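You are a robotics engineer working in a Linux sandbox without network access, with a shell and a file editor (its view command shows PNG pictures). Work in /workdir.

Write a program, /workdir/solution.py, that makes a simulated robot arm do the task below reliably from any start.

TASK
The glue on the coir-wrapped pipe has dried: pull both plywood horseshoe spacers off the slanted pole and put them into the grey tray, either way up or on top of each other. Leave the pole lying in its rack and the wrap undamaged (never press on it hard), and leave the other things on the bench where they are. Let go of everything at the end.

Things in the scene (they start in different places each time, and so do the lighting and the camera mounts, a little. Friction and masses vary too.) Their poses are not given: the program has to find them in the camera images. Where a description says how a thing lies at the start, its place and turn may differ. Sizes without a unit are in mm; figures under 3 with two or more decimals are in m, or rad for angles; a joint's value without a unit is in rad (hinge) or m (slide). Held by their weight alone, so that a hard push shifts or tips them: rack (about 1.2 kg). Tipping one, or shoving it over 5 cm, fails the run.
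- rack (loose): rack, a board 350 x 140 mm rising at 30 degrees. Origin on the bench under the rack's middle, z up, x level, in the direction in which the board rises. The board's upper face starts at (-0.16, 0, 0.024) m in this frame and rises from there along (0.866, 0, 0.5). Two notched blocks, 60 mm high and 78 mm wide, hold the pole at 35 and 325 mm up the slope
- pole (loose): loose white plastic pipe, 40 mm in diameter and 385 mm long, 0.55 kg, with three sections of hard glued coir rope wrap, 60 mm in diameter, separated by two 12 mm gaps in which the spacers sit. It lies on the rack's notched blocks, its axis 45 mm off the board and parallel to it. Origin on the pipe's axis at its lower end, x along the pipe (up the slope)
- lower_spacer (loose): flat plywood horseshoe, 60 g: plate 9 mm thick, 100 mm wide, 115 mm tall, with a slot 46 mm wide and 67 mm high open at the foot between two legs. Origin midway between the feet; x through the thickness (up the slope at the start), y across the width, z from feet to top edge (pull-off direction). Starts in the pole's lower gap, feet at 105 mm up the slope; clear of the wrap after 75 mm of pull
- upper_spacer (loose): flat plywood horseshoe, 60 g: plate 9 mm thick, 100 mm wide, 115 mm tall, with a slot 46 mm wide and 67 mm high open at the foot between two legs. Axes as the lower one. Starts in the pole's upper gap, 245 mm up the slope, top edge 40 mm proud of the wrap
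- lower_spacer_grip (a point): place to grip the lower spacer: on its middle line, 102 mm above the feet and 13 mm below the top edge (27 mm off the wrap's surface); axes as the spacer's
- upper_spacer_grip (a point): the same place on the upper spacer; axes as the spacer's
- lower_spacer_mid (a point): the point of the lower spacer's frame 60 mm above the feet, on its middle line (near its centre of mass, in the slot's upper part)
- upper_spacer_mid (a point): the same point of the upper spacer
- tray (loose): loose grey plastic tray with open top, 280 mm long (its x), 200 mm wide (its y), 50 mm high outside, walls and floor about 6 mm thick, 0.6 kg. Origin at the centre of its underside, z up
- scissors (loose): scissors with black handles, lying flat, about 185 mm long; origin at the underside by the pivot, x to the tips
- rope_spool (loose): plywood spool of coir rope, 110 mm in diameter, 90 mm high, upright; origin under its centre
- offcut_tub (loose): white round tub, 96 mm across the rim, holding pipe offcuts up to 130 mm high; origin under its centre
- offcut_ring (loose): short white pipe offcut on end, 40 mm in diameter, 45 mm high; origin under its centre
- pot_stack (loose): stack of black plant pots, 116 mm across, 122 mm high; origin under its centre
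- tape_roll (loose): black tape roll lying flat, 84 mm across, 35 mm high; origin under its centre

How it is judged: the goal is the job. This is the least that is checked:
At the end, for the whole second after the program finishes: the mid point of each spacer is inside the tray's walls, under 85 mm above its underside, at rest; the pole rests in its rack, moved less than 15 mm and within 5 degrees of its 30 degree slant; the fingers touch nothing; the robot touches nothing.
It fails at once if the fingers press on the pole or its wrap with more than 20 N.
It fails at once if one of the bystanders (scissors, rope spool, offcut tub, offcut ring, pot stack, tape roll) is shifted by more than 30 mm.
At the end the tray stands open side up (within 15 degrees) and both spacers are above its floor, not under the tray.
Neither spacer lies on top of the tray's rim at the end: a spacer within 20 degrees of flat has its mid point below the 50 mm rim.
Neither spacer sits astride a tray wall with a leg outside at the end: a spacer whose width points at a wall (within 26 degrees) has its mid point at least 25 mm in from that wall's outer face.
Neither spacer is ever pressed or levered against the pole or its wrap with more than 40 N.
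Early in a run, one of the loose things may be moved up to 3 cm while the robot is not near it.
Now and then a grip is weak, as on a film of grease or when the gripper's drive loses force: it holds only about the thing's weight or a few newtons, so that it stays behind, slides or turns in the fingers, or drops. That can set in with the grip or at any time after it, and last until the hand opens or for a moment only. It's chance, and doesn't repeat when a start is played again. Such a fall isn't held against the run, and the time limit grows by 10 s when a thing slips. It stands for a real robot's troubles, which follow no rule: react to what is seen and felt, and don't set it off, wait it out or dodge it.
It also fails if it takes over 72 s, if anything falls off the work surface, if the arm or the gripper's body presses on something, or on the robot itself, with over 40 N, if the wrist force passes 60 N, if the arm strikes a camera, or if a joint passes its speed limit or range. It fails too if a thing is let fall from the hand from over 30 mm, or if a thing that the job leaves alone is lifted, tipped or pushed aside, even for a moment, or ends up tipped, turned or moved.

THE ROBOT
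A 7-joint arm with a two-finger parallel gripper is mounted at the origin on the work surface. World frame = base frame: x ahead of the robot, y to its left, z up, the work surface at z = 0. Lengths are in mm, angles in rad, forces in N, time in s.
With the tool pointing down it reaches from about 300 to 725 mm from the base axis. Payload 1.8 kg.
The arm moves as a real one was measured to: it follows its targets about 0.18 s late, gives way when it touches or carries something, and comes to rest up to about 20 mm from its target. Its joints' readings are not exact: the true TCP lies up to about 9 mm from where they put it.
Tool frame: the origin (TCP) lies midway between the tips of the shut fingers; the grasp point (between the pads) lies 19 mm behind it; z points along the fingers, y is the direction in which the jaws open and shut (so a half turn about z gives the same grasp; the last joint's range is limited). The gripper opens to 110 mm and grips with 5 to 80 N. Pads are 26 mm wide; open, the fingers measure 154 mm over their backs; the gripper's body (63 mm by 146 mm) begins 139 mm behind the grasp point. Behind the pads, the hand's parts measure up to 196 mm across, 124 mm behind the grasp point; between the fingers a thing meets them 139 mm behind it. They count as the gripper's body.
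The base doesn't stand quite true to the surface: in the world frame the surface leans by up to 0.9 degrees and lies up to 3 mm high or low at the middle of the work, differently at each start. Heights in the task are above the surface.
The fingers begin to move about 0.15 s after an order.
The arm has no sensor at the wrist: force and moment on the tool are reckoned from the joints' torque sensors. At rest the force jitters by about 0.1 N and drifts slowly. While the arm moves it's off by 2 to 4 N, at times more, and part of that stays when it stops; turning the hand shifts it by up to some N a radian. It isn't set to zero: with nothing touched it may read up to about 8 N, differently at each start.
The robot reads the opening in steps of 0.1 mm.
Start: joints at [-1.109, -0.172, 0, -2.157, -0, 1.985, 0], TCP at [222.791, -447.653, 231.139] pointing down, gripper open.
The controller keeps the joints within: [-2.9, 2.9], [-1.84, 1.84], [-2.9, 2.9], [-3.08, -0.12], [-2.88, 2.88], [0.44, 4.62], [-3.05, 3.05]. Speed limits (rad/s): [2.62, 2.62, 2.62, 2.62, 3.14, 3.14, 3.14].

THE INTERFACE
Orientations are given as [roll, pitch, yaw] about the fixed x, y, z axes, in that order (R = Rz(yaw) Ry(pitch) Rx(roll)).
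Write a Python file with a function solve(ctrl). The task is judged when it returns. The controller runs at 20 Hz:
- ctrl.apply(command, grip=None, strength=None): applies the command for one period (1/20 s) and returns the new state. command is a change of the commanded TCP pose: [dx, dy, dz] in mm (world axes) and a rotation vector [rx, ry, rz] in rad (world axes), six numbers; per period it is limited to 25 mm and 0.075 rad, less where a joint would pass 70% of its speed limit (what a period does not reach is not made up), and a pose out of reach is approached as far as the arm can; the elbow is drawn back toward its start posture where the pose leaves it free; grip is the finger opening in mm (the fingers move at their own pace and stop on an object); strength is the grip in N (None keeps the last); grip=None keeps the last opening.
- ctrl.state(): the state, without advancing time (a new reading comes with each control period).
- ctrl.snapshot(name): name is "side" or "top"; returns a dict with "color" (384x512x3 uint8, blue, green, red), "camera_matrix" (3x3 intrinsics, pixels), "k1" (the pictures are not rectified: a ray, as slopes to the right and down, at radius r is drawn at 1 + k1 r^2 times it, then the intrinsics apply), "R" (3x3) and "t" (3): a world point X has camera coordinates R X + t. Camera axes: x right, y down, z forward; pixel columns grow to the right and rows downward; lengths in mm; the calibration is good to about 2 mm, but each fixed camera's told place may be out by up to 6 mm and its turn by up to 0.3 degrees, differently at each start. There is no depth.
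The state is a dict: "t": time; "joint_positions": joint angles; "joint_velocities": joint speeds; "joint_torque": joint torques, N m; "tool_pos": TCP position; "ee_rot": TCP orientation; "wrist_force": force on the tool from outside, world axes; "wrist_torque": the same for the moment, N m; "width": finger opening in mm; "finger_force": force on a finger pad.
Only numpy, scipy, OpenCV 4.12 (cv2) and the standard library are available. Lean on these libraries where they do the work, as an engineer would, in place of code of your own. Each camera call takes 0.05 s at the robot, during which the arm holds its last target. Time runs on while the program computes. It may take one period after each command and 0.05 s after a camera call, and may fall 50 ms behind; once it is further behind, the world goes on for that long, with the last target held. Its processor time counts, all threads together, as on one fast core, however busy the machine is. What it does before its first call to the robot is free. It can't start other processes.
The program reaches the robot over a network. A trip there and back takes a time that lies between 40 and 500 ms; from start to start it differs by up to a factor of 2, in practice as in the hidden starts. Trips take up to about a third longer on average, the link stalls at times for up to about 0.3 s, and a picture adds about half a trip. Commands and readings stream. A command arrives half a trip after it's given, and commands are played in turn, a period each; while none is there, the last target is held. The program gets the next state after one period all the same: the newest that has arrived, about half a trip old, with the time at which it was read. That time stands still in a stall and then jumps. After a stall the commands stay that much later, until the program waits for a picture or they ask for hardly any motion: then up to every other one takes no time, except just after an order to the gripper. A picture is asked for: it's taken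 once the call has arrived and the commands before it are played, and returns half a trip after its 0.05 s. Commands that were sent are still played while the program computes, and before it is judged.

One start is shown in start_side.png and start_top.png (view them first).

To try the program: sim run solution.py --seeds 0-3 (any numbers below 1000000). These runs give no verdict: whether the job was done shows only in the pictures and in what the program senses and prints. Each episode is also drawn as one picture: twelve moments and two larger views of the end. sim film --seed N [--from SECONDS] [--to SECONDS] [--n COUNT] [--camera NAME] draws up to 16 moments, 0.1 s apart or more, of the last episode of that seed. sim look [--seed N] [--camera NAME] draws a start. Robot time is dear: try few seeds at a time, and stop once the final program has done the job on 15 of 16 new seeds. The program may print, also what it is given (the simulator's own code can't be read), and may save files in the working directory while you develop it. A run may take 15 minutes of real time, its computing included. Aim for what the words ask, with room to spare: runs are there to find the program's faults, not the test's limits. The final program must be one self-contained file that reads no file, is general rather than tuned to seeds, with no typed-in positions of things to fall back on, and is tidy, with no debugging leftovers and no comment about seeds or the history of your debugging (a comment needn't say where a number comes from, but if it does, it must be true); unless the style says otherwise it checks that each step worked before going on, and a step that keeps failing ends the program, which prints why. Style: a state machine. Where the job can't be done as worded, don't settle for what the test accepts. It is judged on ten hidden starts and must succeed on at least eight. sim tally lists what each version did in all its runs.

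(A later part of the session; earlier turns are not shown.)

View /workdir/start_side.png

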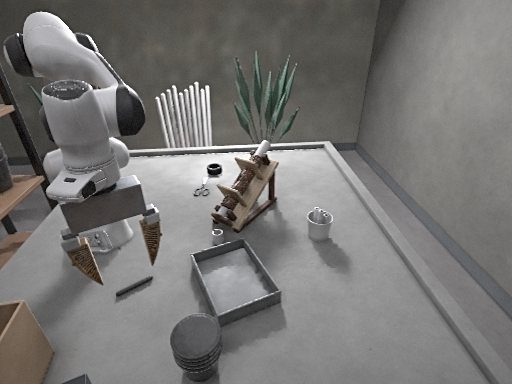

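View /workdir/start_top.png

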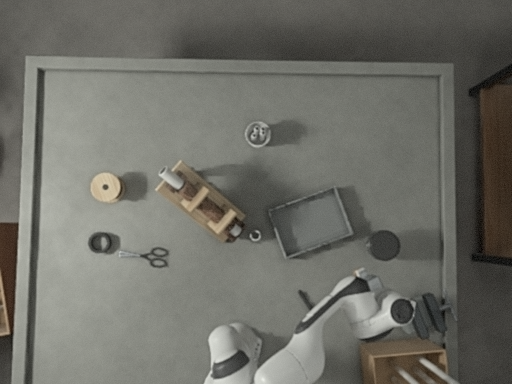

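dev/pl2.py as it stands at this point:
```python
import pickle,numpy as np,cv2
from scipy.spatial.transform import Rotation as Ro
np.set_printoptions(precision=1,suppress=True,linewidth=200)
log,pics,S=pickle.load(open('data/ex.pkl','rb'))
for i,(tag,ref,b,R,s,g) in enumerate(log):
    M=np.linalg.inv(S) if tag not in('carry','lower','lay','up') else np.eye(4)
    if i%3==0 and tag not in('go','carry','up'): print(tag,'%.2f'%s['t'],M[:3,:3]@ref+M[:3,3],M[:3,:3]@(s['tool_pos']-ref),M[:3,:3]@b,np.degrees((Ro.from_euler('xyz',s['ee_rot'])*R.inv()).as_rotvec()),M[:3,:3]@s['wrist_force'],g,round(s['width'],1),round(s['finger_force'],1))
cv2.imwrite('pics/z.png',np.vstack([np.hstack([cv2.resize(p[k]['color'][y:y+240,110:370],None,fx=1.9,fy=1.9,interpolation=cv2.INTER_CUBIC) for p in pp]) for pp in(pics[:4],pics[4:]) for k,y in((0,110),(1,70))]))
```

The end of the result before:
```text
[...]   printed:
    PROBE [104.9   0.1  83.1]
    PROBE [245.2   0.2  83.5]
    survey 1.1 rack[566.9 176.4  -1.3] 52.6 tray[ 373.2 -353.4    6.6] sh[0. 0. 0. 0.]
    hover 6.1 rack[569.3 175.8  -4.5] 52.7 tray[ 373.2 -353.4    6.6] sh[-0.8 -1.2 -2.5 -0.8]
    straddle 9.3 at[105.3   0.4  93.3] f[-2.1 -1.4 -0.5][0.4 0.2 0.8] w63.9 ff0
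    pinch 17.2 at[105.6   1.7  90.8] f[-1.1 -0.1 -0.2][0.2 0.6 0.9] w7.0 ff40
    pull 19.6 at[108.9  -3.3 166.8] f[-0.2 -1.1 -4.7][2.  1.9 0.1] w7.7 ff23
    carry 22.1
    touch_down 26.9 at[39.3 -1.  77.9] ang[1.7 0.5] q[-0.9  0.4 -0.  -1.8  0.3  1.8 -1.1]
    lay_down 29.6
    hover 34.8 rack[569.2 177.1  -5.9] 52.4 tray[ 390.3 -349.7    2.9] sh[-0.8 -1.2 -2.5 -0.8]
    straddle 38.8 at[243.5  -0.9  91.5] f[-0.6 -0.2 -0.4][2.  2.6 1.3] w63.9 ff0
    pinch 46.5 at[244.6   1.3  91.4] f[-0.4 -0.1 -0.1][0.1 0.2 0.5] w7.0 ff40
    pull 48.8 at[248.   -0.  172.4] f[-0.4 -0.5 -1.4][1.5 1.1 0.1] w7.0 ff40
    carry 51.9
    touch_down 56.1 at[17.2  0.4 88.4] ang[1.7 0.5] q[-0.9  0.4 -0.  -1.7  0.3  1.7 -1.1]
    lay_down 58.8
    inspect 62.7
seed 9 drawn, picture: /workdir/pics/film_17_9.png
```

View /workdir/pics/film_16_3.png

```bash
cd /workdir; cat > dev/lg.py <<'E'
import sys,pickle;sys.path.insert(0,'.')
import numpy as np, solution as S
np.set_printoptions(precision=1,suppress=True,linewidth=200)
log,pics,ev=pickle.load(open(f'data/r{sys.argv[1]}.pkl','rb'));t0,t1,k=map(float,sys.argv[2:5]);F=ev[1][2]@S.SLOPE
for tag,ref,b,s,g in log[::int(k)]:
    if t0<=s['t']<=t1:
        M=F if tag in('pull','pinch','straddle','back_off') else np.eye(4)
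        print(tag,'%.2f'%s['t'],S.local(M,ref[:3]),S.local(M,s['tool_pos']),'b',b[:3]@M[:3,:3],'f',s['wrist_force']@M[:3,:3],g and round(g,1),round(s['width'],1),round(s['finger_force'],1))
E
python3 dev/lg.py 3 44.5 56 3; echo; python3 dev/lg.py 9 17 21.5 2
cat > dev/ends.py <<'E'
import sys,pickle,cv2,numpy as np
ims=[]
for s in sys.argv[1:]:
    log,pics,ev=pickle.load(open(f'data/r{s}.pkl','rb'))
    a=cv2.resize(pics[-2][2]['color'][100:310,110:420],None,fx=1.6,fy=1.6,interpolation=cv2.INTER_CUBIC);b=cv2.resize(pics[-1][2]['color'][130:340,80:390],None,fx=1.6,fy=1.6,interpolation=cv2.INTER_CUBIC)
    cv2.putText(a,s,(5,25),0,.8,(0,255,255),2);ims.append(np.hstack([a,b]))
if len(ims)%2: ims.append(ims[0]*0)
cv2.imwrite('pics/z.png',np.vstack([np.hstack(ims[i:i+2]) for i in range(0,len(ims),2)]))
E
python3 dev/ends.py 2 3 9
```

View /workdir/pics/z.png

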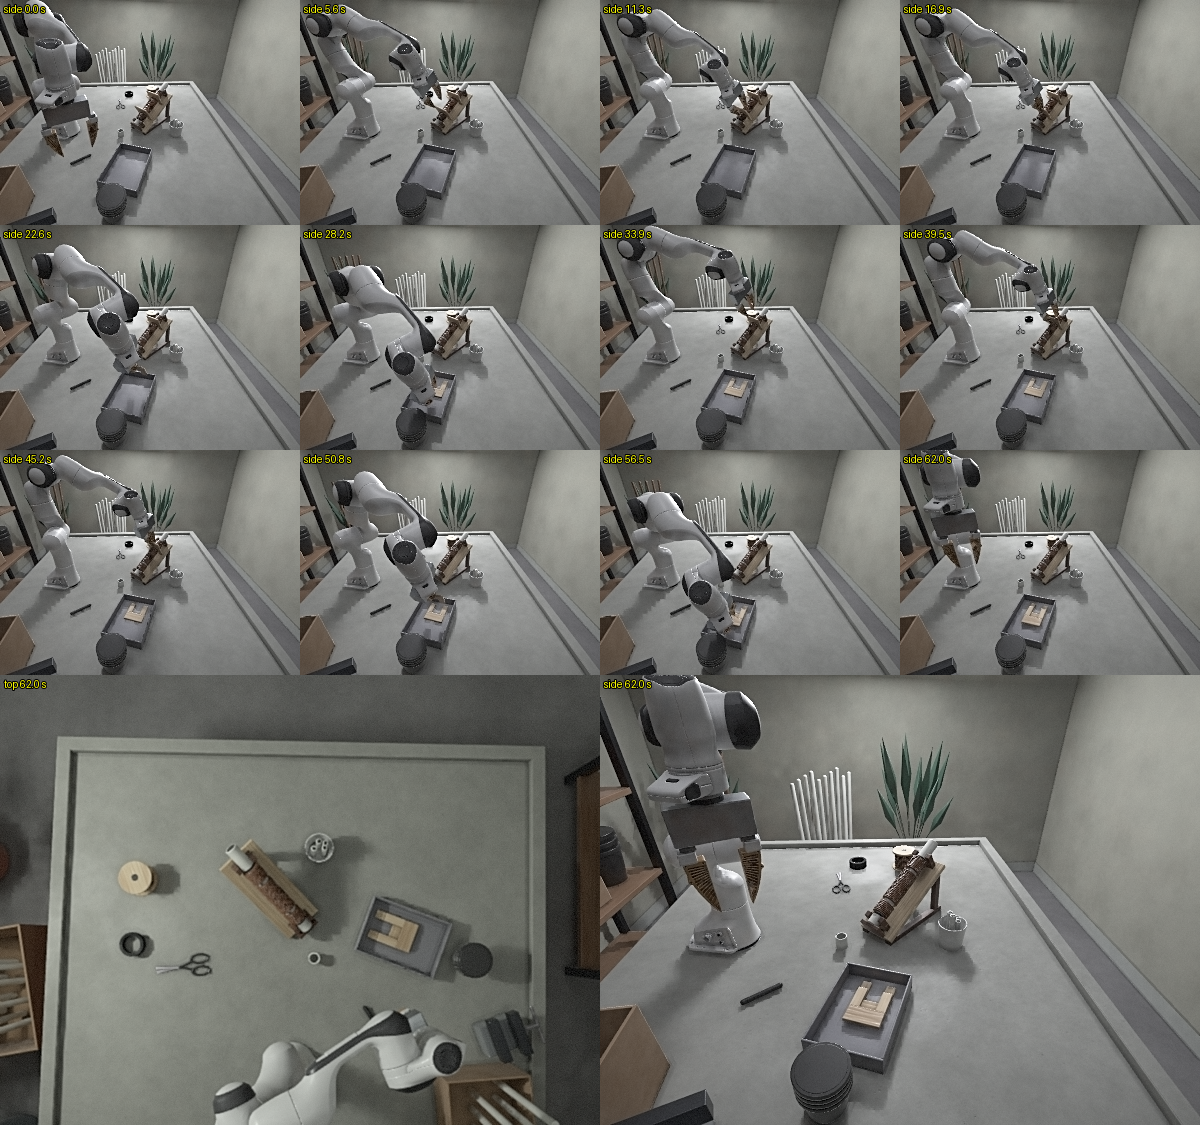

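```text
pinch 44.53 [244.6   0.6  89.7] [244.7   2.5  90.4] b [ 6.  -3.8  0.4] f [0.5 0.4 0.4] 0 8.7 5.0
pinch 44.68 [244.6   0.6  89.7] [244.7   2.4  90.4] b [ 6.  -3.8  0.4] f [0.7 0.4 0.3] 0 7.0 40.0
pinch 44.83 [244.6   0.6  89.7] [244.8   2.4  90.4] b [ 6.  -3.8  0.4] f [0.7 0.4 0.2] 0 7.0 40.0
pinch 44.98 [244.6   0.6  89.7] [244.8   2.4  90.4] b [ 6.  -3.8  0.4] f [0.6 0.5 0.3] 0 7.0 40.0
pull 45.13 [244.9   2.4  90.9] [244.8   2.5  90.4] b [ 5.7 -5.7 -0.3] f [0.6 0.5 0.3] None 7.0 40.0
pull 45.28 [244.9   2.5  95.4] [244.8   2.5  90.4] b [ 5.7 -5.7 -0.3] f [0.6 0.5 0.3] None 8.4 10.3
pull 45.43 [244.9   2.5 102.9] [244.9   2.4  90.4] b [ 5.7 -5.7 -0.3] f [ 0.8  0.7 -0.7] None 8.6 9.6
pull 45.58 [244.9   2.5 110.4] [245.    1.   91.3] b [ 5.7 -5.6 -0.3] f [ 0.3  0.9 -0.9] None 8.6 9.6
pull 45.73 [244.9   2.5 117.9] [245.4  -2.7  93.8] b [ 5.7 -5.2 -0.3] f [ 0.4  1.  -1. ] None 8.4 9.6
pull 45.88 [244.9   2.5 125.4] [245.9  -6.4  98.5] b [ 5.6 -4.2 -0.3] f [ 0.9  0.2 -1. ] None 8.4 9.6
pull 46.03 [244.9   2.6 132.9] [246.7  -6.7 105.7] b [ 5.4 -2.9 -0.3] f [-0.2 -0.3 -1.1] None 8.4 9.6
pull 46.18 [244.9   2.6 140.4] [247.7  -5.4 113.7] b [ 5.  -1.5 -0.3] f [-0.5 -0.3 -1.1] None 8.4 9.6
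pull 46.33 [244.9   2.6 147.9] [247.9  -3.6 121.3] b [ 4.6 -0.4 -0.3] f [-0.2 -0.3 -1.1] None 8.4 9.6
pull 46.48 [244.9   2.6 155.4] [247.8  -2.2 128.7] b [ 4.1  0.4 -0.3] f [ 0.4 -1.2 -1.3] None 8.4 9.6
pull 46.62 [244.9   2.6 162.9] [247.6  -1.1 135.7] b [ 3.7  1.1 -0.3] f [ 0.2 -1.4 -0.9] None 8.4 9.6
pull 46.78 [244.9   2.7 170.4] [247.4  -0.  143.8] b [ 3.3  1.6 -0.3] f [ 0.5 -1.1 -0.4] None 8.4 9.6
pull 46.92 [244.9   2.7 177.9] [247.3   0.9 151.1] b [ 2.9  1.9 -0.3] f [ 0.5 -1.4 -0.7] None 8.4 9.6
pull 47.08 [244.9   2.7 185.4] [247.1   1.6 159.1] b [ 2.6  2.1 -0.3] f [ 1.1 -1.1 -1.1] None 8.4 9.6
pull 47.23 [244.9   2.7 191.1] [246.8   2.  166.6] b [ 2.3  2.2 -0.3] f [ 0.5 -1.  -1.2] None 8.4 9.6
carry 47.38 [552.6  58.9 307.9] [560.3  66.4 292.9] b [-0.3  2.9  0.7] f [ 0.6 -0.4 -0.9] None 8.4 9.6
carry 47.53 [550.9  52.3 307.6] [558.1  64.1 298.4] b [-0.3  2.5  0.6] f [ 0.8 -0.3 -0.4] None 8.4 9.6
carry 47.68 [546.7  35.8 306.6] [557.   62.8 300.8] b [-0.2  2.1  0.5] f [ 0.8 -0.3 -0.3] None 8.4 9.6
carry 47.83 [540.    9.5 305.2] [555.2  57.6 299.8] b [-0.2  1.8  0.5] f [1.3 1.1 0.2] None 8.4 9.6
carry 47.98 [531.1 -25.7 303.2] [551.   42.6 297.8] b [-0.2  1.5  0.4] f [ 1.5  2.1 -0.7] None 8.4 9.6
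carry 48.12 [521.9 -62.  301.2] [544.   17.3 296.5] b [-0.1  1.3  0.3] f [ 1.   1.4 -0.3] None 8.4 9.6
carry 48.28 [512.7 -98.3 299.2] [531.9 -20.4 296.8] b [-0.1  1.1  0.3] f [2.  0.6 0. ] None 8.4 9.6
carry 48.43 [ 503.4 -134.6  297.2] [519.5 -57.8 297.9] b [-0.1  1.   0.2] f [1.  1.4 0.6] None 8.4 9.6
carry 48.58 [ 494.2 -170.9  295.2] [509.2 -91.6 297.4] b [-0.1  0.8  0.2] f [0.4 1.6 0.3] None 8.4 9.6
carry 48.73 [ 485.  -207.2  293.2] [ 498.4 -129.2  295.1] b [-0.1  0.7  0.2] f [0.2 0.5 0.2] None 8.4 9.6
carry 48.88 [ 475.8 -243.5  291.2] [ 487.4 -165.9  291.9] b [-0.1  0.6  0.2] f [ 0.4  1.4 -0.1] None 8.4 9.6
carry 49.03 [ 466.6 -279.8  289.1] [ 476.6 -202.2  289.7] b [-0.1  0.5  0.1] f [ 1.8  0.9 -0.5] None 8.4 9.6
carry 49.18 [ 458.1 -313.2  284.3] [ 467.2 -237.5  288.4] b [-0.   0.5  0.1] f [ 0.8 -0.4 -0.1] None 8.4 9.6
carry 49.33 [ 452.1 -336.8  269.9] [ 458.8 -270.9  287.2] b [-0.   0.4  0.1] f [ 0.5 -0.2  1.1] None 8.4 9.6
carry 49.48 [ 448.6 -350.6  245.9] [ 450.3 -307.6  282.4] b [-0.   0.3  0.1] f [0.9 0.1 1.5] None 8.4 9.6
carry 49.63 [ 447.6 -354.5  213.1] [ 445.1 -335.4  267.9] b [-0.   0.3  0.1] f [ 0.6 -0.3  1.2] None 8.4 9.6
carry 49.78 [ 447.6 -354.5  185.1] [ 441.1 -348.7  243.3] b [-0.   0.2  0.1] f [ 0.5 -1.   1.3] None 8.4 9.6
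carry 49.92 [ 447.6 -354.5  167.4] [ 439.6 -352.9  215.2] b [-0.   0.2  0.1] f [ 0.4 -0.2  0.5] None 8.4 9.6
carry 50.08 [ 447.6 -354.5  159.8] [ 442.1 -355.8  183.8] b [-0.   0.2  0. ] f [ 0.5 -0.9 -0.2] None 8.4 9.6
touch_down 50.23 [ 447.6 -354.5  159.6] [ 443.4 -354.7  163.1] b [-0.   0.2  0. ] f [ 0.1  0.5 -0.8] None 8.4 9.6
touch_down 50.38 [ 447.6 -354.5  159.6] [ 444.4 -353.5  155.4] b [-0.   0.2  0. ] f [ 0.   0.5 -0.5] None 8.4 9.6
touch_down 50.53 [ 447.6 -354.5  159.6] [ 446.1 -353.5  154.7] b [-0.   0.2  0. ] f [0.2 0.1 0.2] None 8.4 9.6
touch_down 50.67 [ 447.6 -354.5  159.6] [ 447.5 -353.5  154.4] b [-0.   0.2  0. ] f [ 0.4  0.2 -0.1] None 8.4 9.6
touch_down 50.83 [ 447.6 -354.5  159.6] [ 448.  -353.5  153.7] b [-0.   0.2  0. ] f [ 0.1  0.4 -0.2] None 8.4 9.6
touch_down 50.98 [ 447.6 -354.5  159.6] [ 448.2 -353.5  153.3] b [-0.   0.2  0. ] f [ 0.1  0.1 -0.2] None 8.4 9.6
touch_down 51.12 [ 447.6 -354.5  159.6] [ 448.2 -353.5  153.4] b [-0.   0.2  0. ] f [0.1 0.2 0.2] None 8.4 9.6
touch_down 51.28 [ 447.6 -354.5  159.6] [ 448.3 -353.7  153.6] b [-0.   0.2  0. ] f [ 0.2  0.2 -0.2] None 8.4 9.6
touch_down 51.43 [ 447.6 -354.5  159.6] [ 448.3 -353.8  153.8] b [-0.   0.2  0. ] f [ 0.1  0.6 -0.3] None 8.4 9.6
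touch_down 51.58 [ 447.6 -354.5  159.6] [ 448.3 -353.9  153.8] b [-0.   0.2  0. ] f [ 0.1  0.6 -0.5] None 8.4 9.6
touch_down 51.73 [ 447.6 -354.5  159. ] [ 448.3 -354.   153.8] b [-0.1  0.1  0.5] f [-0.1  0.4 -0.5] None 8.4 9.6
touch_down 51.88 [ 447.6 -354.5  153.6] [ 448.4 -354.1  153.8] b [-0.3 -0.   0.5] f [-0.1  0.4 -0.6] None 8.4 9.6
touch_down 52.03 [ 447.6 -354.5  144.6] [ 448.8 -355.1  153.6] b [-0.5 -0.1  0.5] f [-0.1  0.7 -0.4] None 8.4 9.6
touch_down 52.18 [ 447.6 -354.5  135.6] [ 449.7 -356.5  150.7] b [-0.9  0.2  0.5] f [0.1 0.9 0.2] None 8.4 9.6
touch_down 52.33 [ 447.6 -354.5  126.6] [ 449.6 -356.5  143.3] b [-1.3  0.7  0.5] f [ 0.5  0.9 -0.6] None 8.4 9.6
touch_down 52.48 [ 447.6 -354.5  117.6] [ 448.6 -355.1  134.7] b [-1.7  1.   0.5] f [0.1 0.2 0.1] None 8.4 9.6
touch_down 52.63 [ 447.6 -354.5  109.6] [ 447.4 -353.6  126.6] b [-1.9  1.   0.5] f [-0.7  0.3  0.5] None 8.4 9.6
touch_down 52.78 [ 447.6 -354.5  106.6] [ 446.3 -352.3  119.2] b [-1.7  0.7  0.5] f [-0.1 -0.7  0.5] None 8.4 9.6
touch_down 52.93 [ 447.6 -354.5  105.9] [ 445.6 -351.5  111.9] b [-1.4  0.2  0.5] f [-0.1 -0.2  0.2] None 8.4 9.6
touch_down 53.08 [ 447.6 -354.5  103.3] [ 445.4 -351.2  107.5] b [-0.9 -0.5  0.5] f [-0.1 -0.2  0.1] None 8.4 9.6
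touch_down 53.23 [ 447.6 -354.5  100. ] [ 445.3 -351.3  106.2] b [-0.4 -1.3  0.5] f [-0.  -0.3  0.2] None 8.4 9.6
touch_down 53.38 [ 447.6 -354.5   96.7] [ 445.4 -351.9  105. ] b [ 0.1 -2.   0.5] f [0.  0.2 0.5] None 8.4 9.6
touch_down 53.52 [ 447.6 -354.5   93.4] [ 445.7 -352.4  102.4] b [ 0.5 -2.5  0.5] f [-0.2 -0.2 -0.4] None 8.4 9.6
touch_down 53.68 [ 447.6 -354.5   90.1] [ 446.  -352.8   98.4] b [ 0.9 -3.   0.5] f [-0.3 -0.3  0.1] None 8.4 9.6
touch_down 53.83 [ 447.6 -354.5   86.8] [ 446.3 -353.    94.8] b [ 1.2 -3.3  0.5] f [-0.4 -0.5 -0. ] None 8.4 9.6
touch_down 53.98 [ 447.6 -354.5   83.5] [ 446.5 -353.3   91.2] b [ 1.5 -3.6  0.5] f [-0.1 -0.2  0.2] None 8.4 9.6
touch_down 54.13 [ 447.6 -354.5   80.2] [ 446.8 -353.6   87.9] b [ 1.7 -3.9  0.5] f [-0.2 -0.5  1. ] None 8.4 9.6
touch_down 54.27 [ 447.6 -354.5   76.9] [ 446.8 -353.3   85.8] b [ 1.9 -4.1  0.5] f [-0.3 -0.7  2.4] None 8.4 9.6
touch_down 54.43 [ 447.6 -354.5   73.6] [ 446.9 -353.1   84.1] b [ 2.  -4.4  0.5] f [-0.3 -0.4  3.2] None 8.4 9.6
touch_down 54.58 [ 447.6 -354.5   70.3] [ 447.7 -353.    82.4] b [ 2.1 -4.7  0.5] f [-0.2 -0.2  3.6] None 8.6 9.6
touch_down 54.73 [ 447.6 -354.5   67. ] [ 448.8 -352.3   80. ] b [ 2.  -5.1  0.5] f [-0.1  0.4  3.8] None 8.6 9.6
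lay_down 54.88 [ 447.4 -355.    65.6] [ 448.8 -352.4   79.6] b [ 1.8 -5.5  0.5] f [-0.9 -0.2  6.3] 12.2 7.1 40.0
lay_down 55.02 [ 446.1 -359.    63.2] [ 448.8 -352.6   79.4] b [ 1.8 -5.3  0.4] f [-1.2 -0.4  7.3] 18.6 7.1 40.0
lay_down 55.18 [ 443.8 -365.8   59.1] [ 448.  -356.1   76.4] b [ 1.9 -4.5 -0.4] f [0.3 0.1 1.6] 25.1 12.5 0.1
lay_down 55.33 [ 441.5 -372.6   55. ] [ 446.  -359.8   68.3] b [ 2.  -3.9 -1.4] f [ 0.3 -0.5  1.9] 31.6 18.4 0.1
lay_down 55.48 [ 439.3 -379.4   50.9] [ 441.9 -363.2   59.5] b [ 2.2 -3.7 -1.7] f [-0.6  0.   0.6] 38.1 25.4 0.2
lay_down 55.63 [ 437.  -386.2   46.8] [ 438.3 -368.2   53.9] b [ 2.7 -4.  -1.6] f [-0.9  0.3  1.3] 44.6 31.8 0.2
lay_down 55.78 [ 434.8 -393.    42.7] [ 436.  -375.4   49.8] b [ 3.2 -4.4 -1.2] f [-0.8 -0.1  1.7] 51.0 38.3 0.2
lay_down 55.93 [ 432.8 -399.    39.1] [ 434.6 -383.4   45.7] b [ 3.8 -4.7 -0.9] f [-0.4  0.4  1.3] 57.5 44.8 0.2

pinch 17.05 [104.9  -0.   91. ] [105.6   1.7  90.8] b [ 9.1 -5.7 -1.9] f [-4.2  1.2  0.7] 0 7.0 40.0
pinch 17.09 [104.8  -0.   91. ] [105.6   1.6  90.9] b [ 9.1 -5.7 -1.9] f [-4.3  1.1  0.9] 0 7.0 40.0
pinch 17.25 [104.7  -0.   91. ] [105.6   1.7  90.8] b [ 9.1 -5.7 -1.9] f [-4.3  1.2  0.8] 0 7.0 40.0
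pull 17.35 [105.6   1.7  91.3] [105.6   1.6  90.9] b [ 8.2 -7.4 -1.7] f [-4.3  1.2  0.8] None 7.0 40.0
pull 17.45 [105.6   1.7  93.8] [105.6   1.7  90.8] b [ 8.2 -7.4 -1.7] f [-4.2  1.1  0.9] None 7.0 40.0
pull 17.56 [105.6   1.7  98.3] [105.6   1.7  90.8] b [ 8.2 -7.4 -1.7] f [-4.2  1.1  0.8] None 7.0 40.0
pull 17.64 [105.6   1.7 103.3] [105.6   1.7  90.8] b [ 8.2 -7.4 -1.7] f [-4.2  1.1  0.8] None 7.0 40.0
pull 17.74 [105.6   1.7 108.3] [105.6   1.6  90.9] b [ 8.2 -7.4 -1.7] f [-4.   1.   0.2] None 7.0 40.0
pull 17.85 [105.6   1.7 113.3] [105.6   1.3  91. ] b [ 8.2 -7.3 -1.7] f [-4.2  0.9 -0.8] None 7.0 40.0
pull 17.95 [105.6   1.7 118.3] [105.5   0.4  91.6] b [ 8.2 -7.3 -1.7] f [-3.9  1.  -1.1] None 7.0 40.0
pull 18.05 [105.6   1.7 123.3] [105.7  -1.5  93.6] b [ 8.2 -7.1 -1.7] f [-3.5  1.5 -1.1] None 7.0 40.0
pull 18.15 [105.6   1.7 128.3] [105.8  -3.   96.1] b [ 8.2 -6.8 -1.7] f [-4.4  2.7 -1.9] None 7.0 40.0
pull 18.25 [105.6   1.7 133.3] [105.9  -3.   99. ] b [ 8.2 -6.3 -1.7] f [-4.2  2.6 -2.4] None 7.0 40.0
pull 18.35 [105.6   1.7 138.3] [106.   -2.9 102.9] b [ 8.2 -5.8 -1.7] f [-4.1  2.7 -2.7] None 7.0 40.0
pull 18.44 [105.6   1.7 143.3] [106.   -3.  107.3] b [ 8.1 -5.4 -1.7] f [-4.4  2.6 -2.5] None 7.0 40.0
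pull 18.56 [105.6   1.7 148.3] [106.1  -3.  113.5] b [ 8.1 -4.9 -1.7] f [-3.7  2.5 -3. ] None 7.0 40.0
pull 18.65 [105.6   1.7 153.3] [106.1  -3.  118.4] b [ 8.1 -4.4 -1.7] f [-4.   2.7 -3.7] None 7.1 40.0
pull 18.75 [105.6   1.7 158.3] [106.1  -3.  123.7] b [ 8.  -4.  -1.7] f [-3.8  2.5 -3.2] None 7.1 40.0
pull 18.86 [105.6   1.7 163.3] [106.1  -2.9 129.2] b [ 8.  -3.5 -1.7] f [-3.4  2.7 -2.9] None 7.1 40.0
pull 18.96 [105.6   1.7 168.3] [106.1  -2.9 134.3] b [ 7.9 -3.1 -1.7] f [-3.8  2.4 -2.4] None 7.1 40.0
pull 19.04 [105.6   1.7 173.3] [106.1  -2.9 138.6] b [ 7.9 -2.6 -1.7] f [-4.1  1.7 -1.9] None 7.1 40.0
pull 19.14 [105.6   1.7 178.3] [106.2  -3.7 144.1] b [ 7.8 -2.1 -1.7] f [-4.1  1.  -1.6] None 7.1 40.0
pull 19.25 [105.6   1.7 183.3] [106.2  -4.6 150.3] b [ 7.8 -1.6 -1.7] f [-4.   0.5 -2.8] None 7.1 40.0
pull 19.36 [105.6   1.7 188.2] [106.3  -4.6 156.2] b [ 7.7 -0.9 -1.7] f [-2.7  0.4 -2.6] None 7.4 28.1
pull 19.44 [105.6   1.7 191.5] [106.9  -4.1 160.6] b [ 7.6 -0.3 -1.7] f [-2.6  0.5 -2.3] None 7.7 23.6
pull 19.55 [105.6   1.7 192.8] [108.9  -3.3 166.8] b [ 7.4  0.2 -1.7] f [-2.4  0.6 -1.5] None 7.7 23.5
carry 19.66 [467.7  44.7 239.8] [479.6  54.5 224.5] b [3.8 5.4 2. ] f [-1.3 -0.3 -1.6] None 7.7 23.5
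carry 19.75 [466.6  39.7 242.3] [478.   53.6 228.8] b [3.5 4.8 1.8] f [-1.6 -0.5 -1.7] None 7.7 23.5
carry 19.85 [464.6  30.8 246.9] [476.5  52.7 231.9] b [3.1 4.4 1.7] f [-1.6 -0.8 -2. ] None 7.7 23.5
carry 19.96 [461.6  17.9 253.5] [475.3  51.8 233.2] b [2.8 3.9 1.5] f [-1.8 -0.1 -2.5] None 7.7 23.5
carry 20.06 [457.7   1.  261.8] [473.4  49.4 233.6] b [2.5 3.6 1.3] f [-1.5  0.8 -2.7] None 7.7 23.5
carry 20.14 [452.9 -20.3 270.1] [471.1  45.  234.9] b [2.3 3.2 1.2] f [-1.6  1.1 -3.2] None 7.7 23.5
carry 20.25 [447.7 -43.2 276.9] [467.6  34.9 239.7] b [2.1 2.9 1.1] f [-2.2  1.5 -3.2] None 7.7 23.5
carry 20.35 [442.3 -66.4 281.6] [463.2  21.  247.4] b [1.9 2.6 1. ] f [-1.3  0.9 -3.2] None 7.7 23.5
carry 20.45 [436.9 -90.2 284.3] [457.3   2.7 257.8] b [1.7 2.4 0.9] f [-2.4  0.5 -1.9] None 7.7 23.5
carry 20.55 [ 431.4 -114.4  285. ] [450.5 -18.9 268.9] b [1.5 2.1 0.8] f [-1.9 -0.1 -1.6] None 7.7 23.5
carry 20.66 [ 425.8 -138.8  285. ] [443.3 -44.4 278.7] b [1.4 1.9 0.7] f [-0.7  0.9 -1.5] None 7.7 23.5
carry 20.76 [ 420.2 -163.1  285. ] [437.1 -68.2 284.3] b [1.2 1.7 0.7] f [-1.1 -0.4 -0.8] None 7.7 23.5
carry 20.85 [ 414.7 -187.5  285. ] [431.7 -89.9 286.7] b [1.1 1.6 0.6] f [-1.6  0.6 -0.6] None 7.7 23.5
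carry 20.86 [ 409.1 -211.9  285. ] [431.3 -91.8 286.8] b [1.  1.4 0.5] f [-1.4  0.6 -0.3] None 7.7 23.5
carry 21.05 [ 403.5 -236.3  285. ] [ 420.7 -137.4  286.2] b [0.9 1.3 0.5] f [-1.9  0.6 -2.2] None 7.7 23.5
carry 21.15 [ 398.2 -259.6  284. ] [ 414.7 -161.9  284.9] b [0.8 1.2 0.4] f [-2.5  1.  -3.6] None 7.7 23.5
carry 21.25 [ 393.9 -278.6  278.5] [ 408.8 -185.5  283.7] b [0.7 1.  0.4] f [-2.5  1.8 -3.3] None 7.7 23.5
carry 21.35 [ 390.5 -293.2  268.4] [ 402.1 -208.9  283.2] b [0.7 0.9 0.4] f [-2.8  2.  -1.6] None 7.7 23.5
carry 21.45 [ 388.2 -303.4  253.9] [ 395.9 -232.8  283.4] b [0.6 0.8 0.3] f [-2.2  1.8 -1.2] None 7.7 23.5
```

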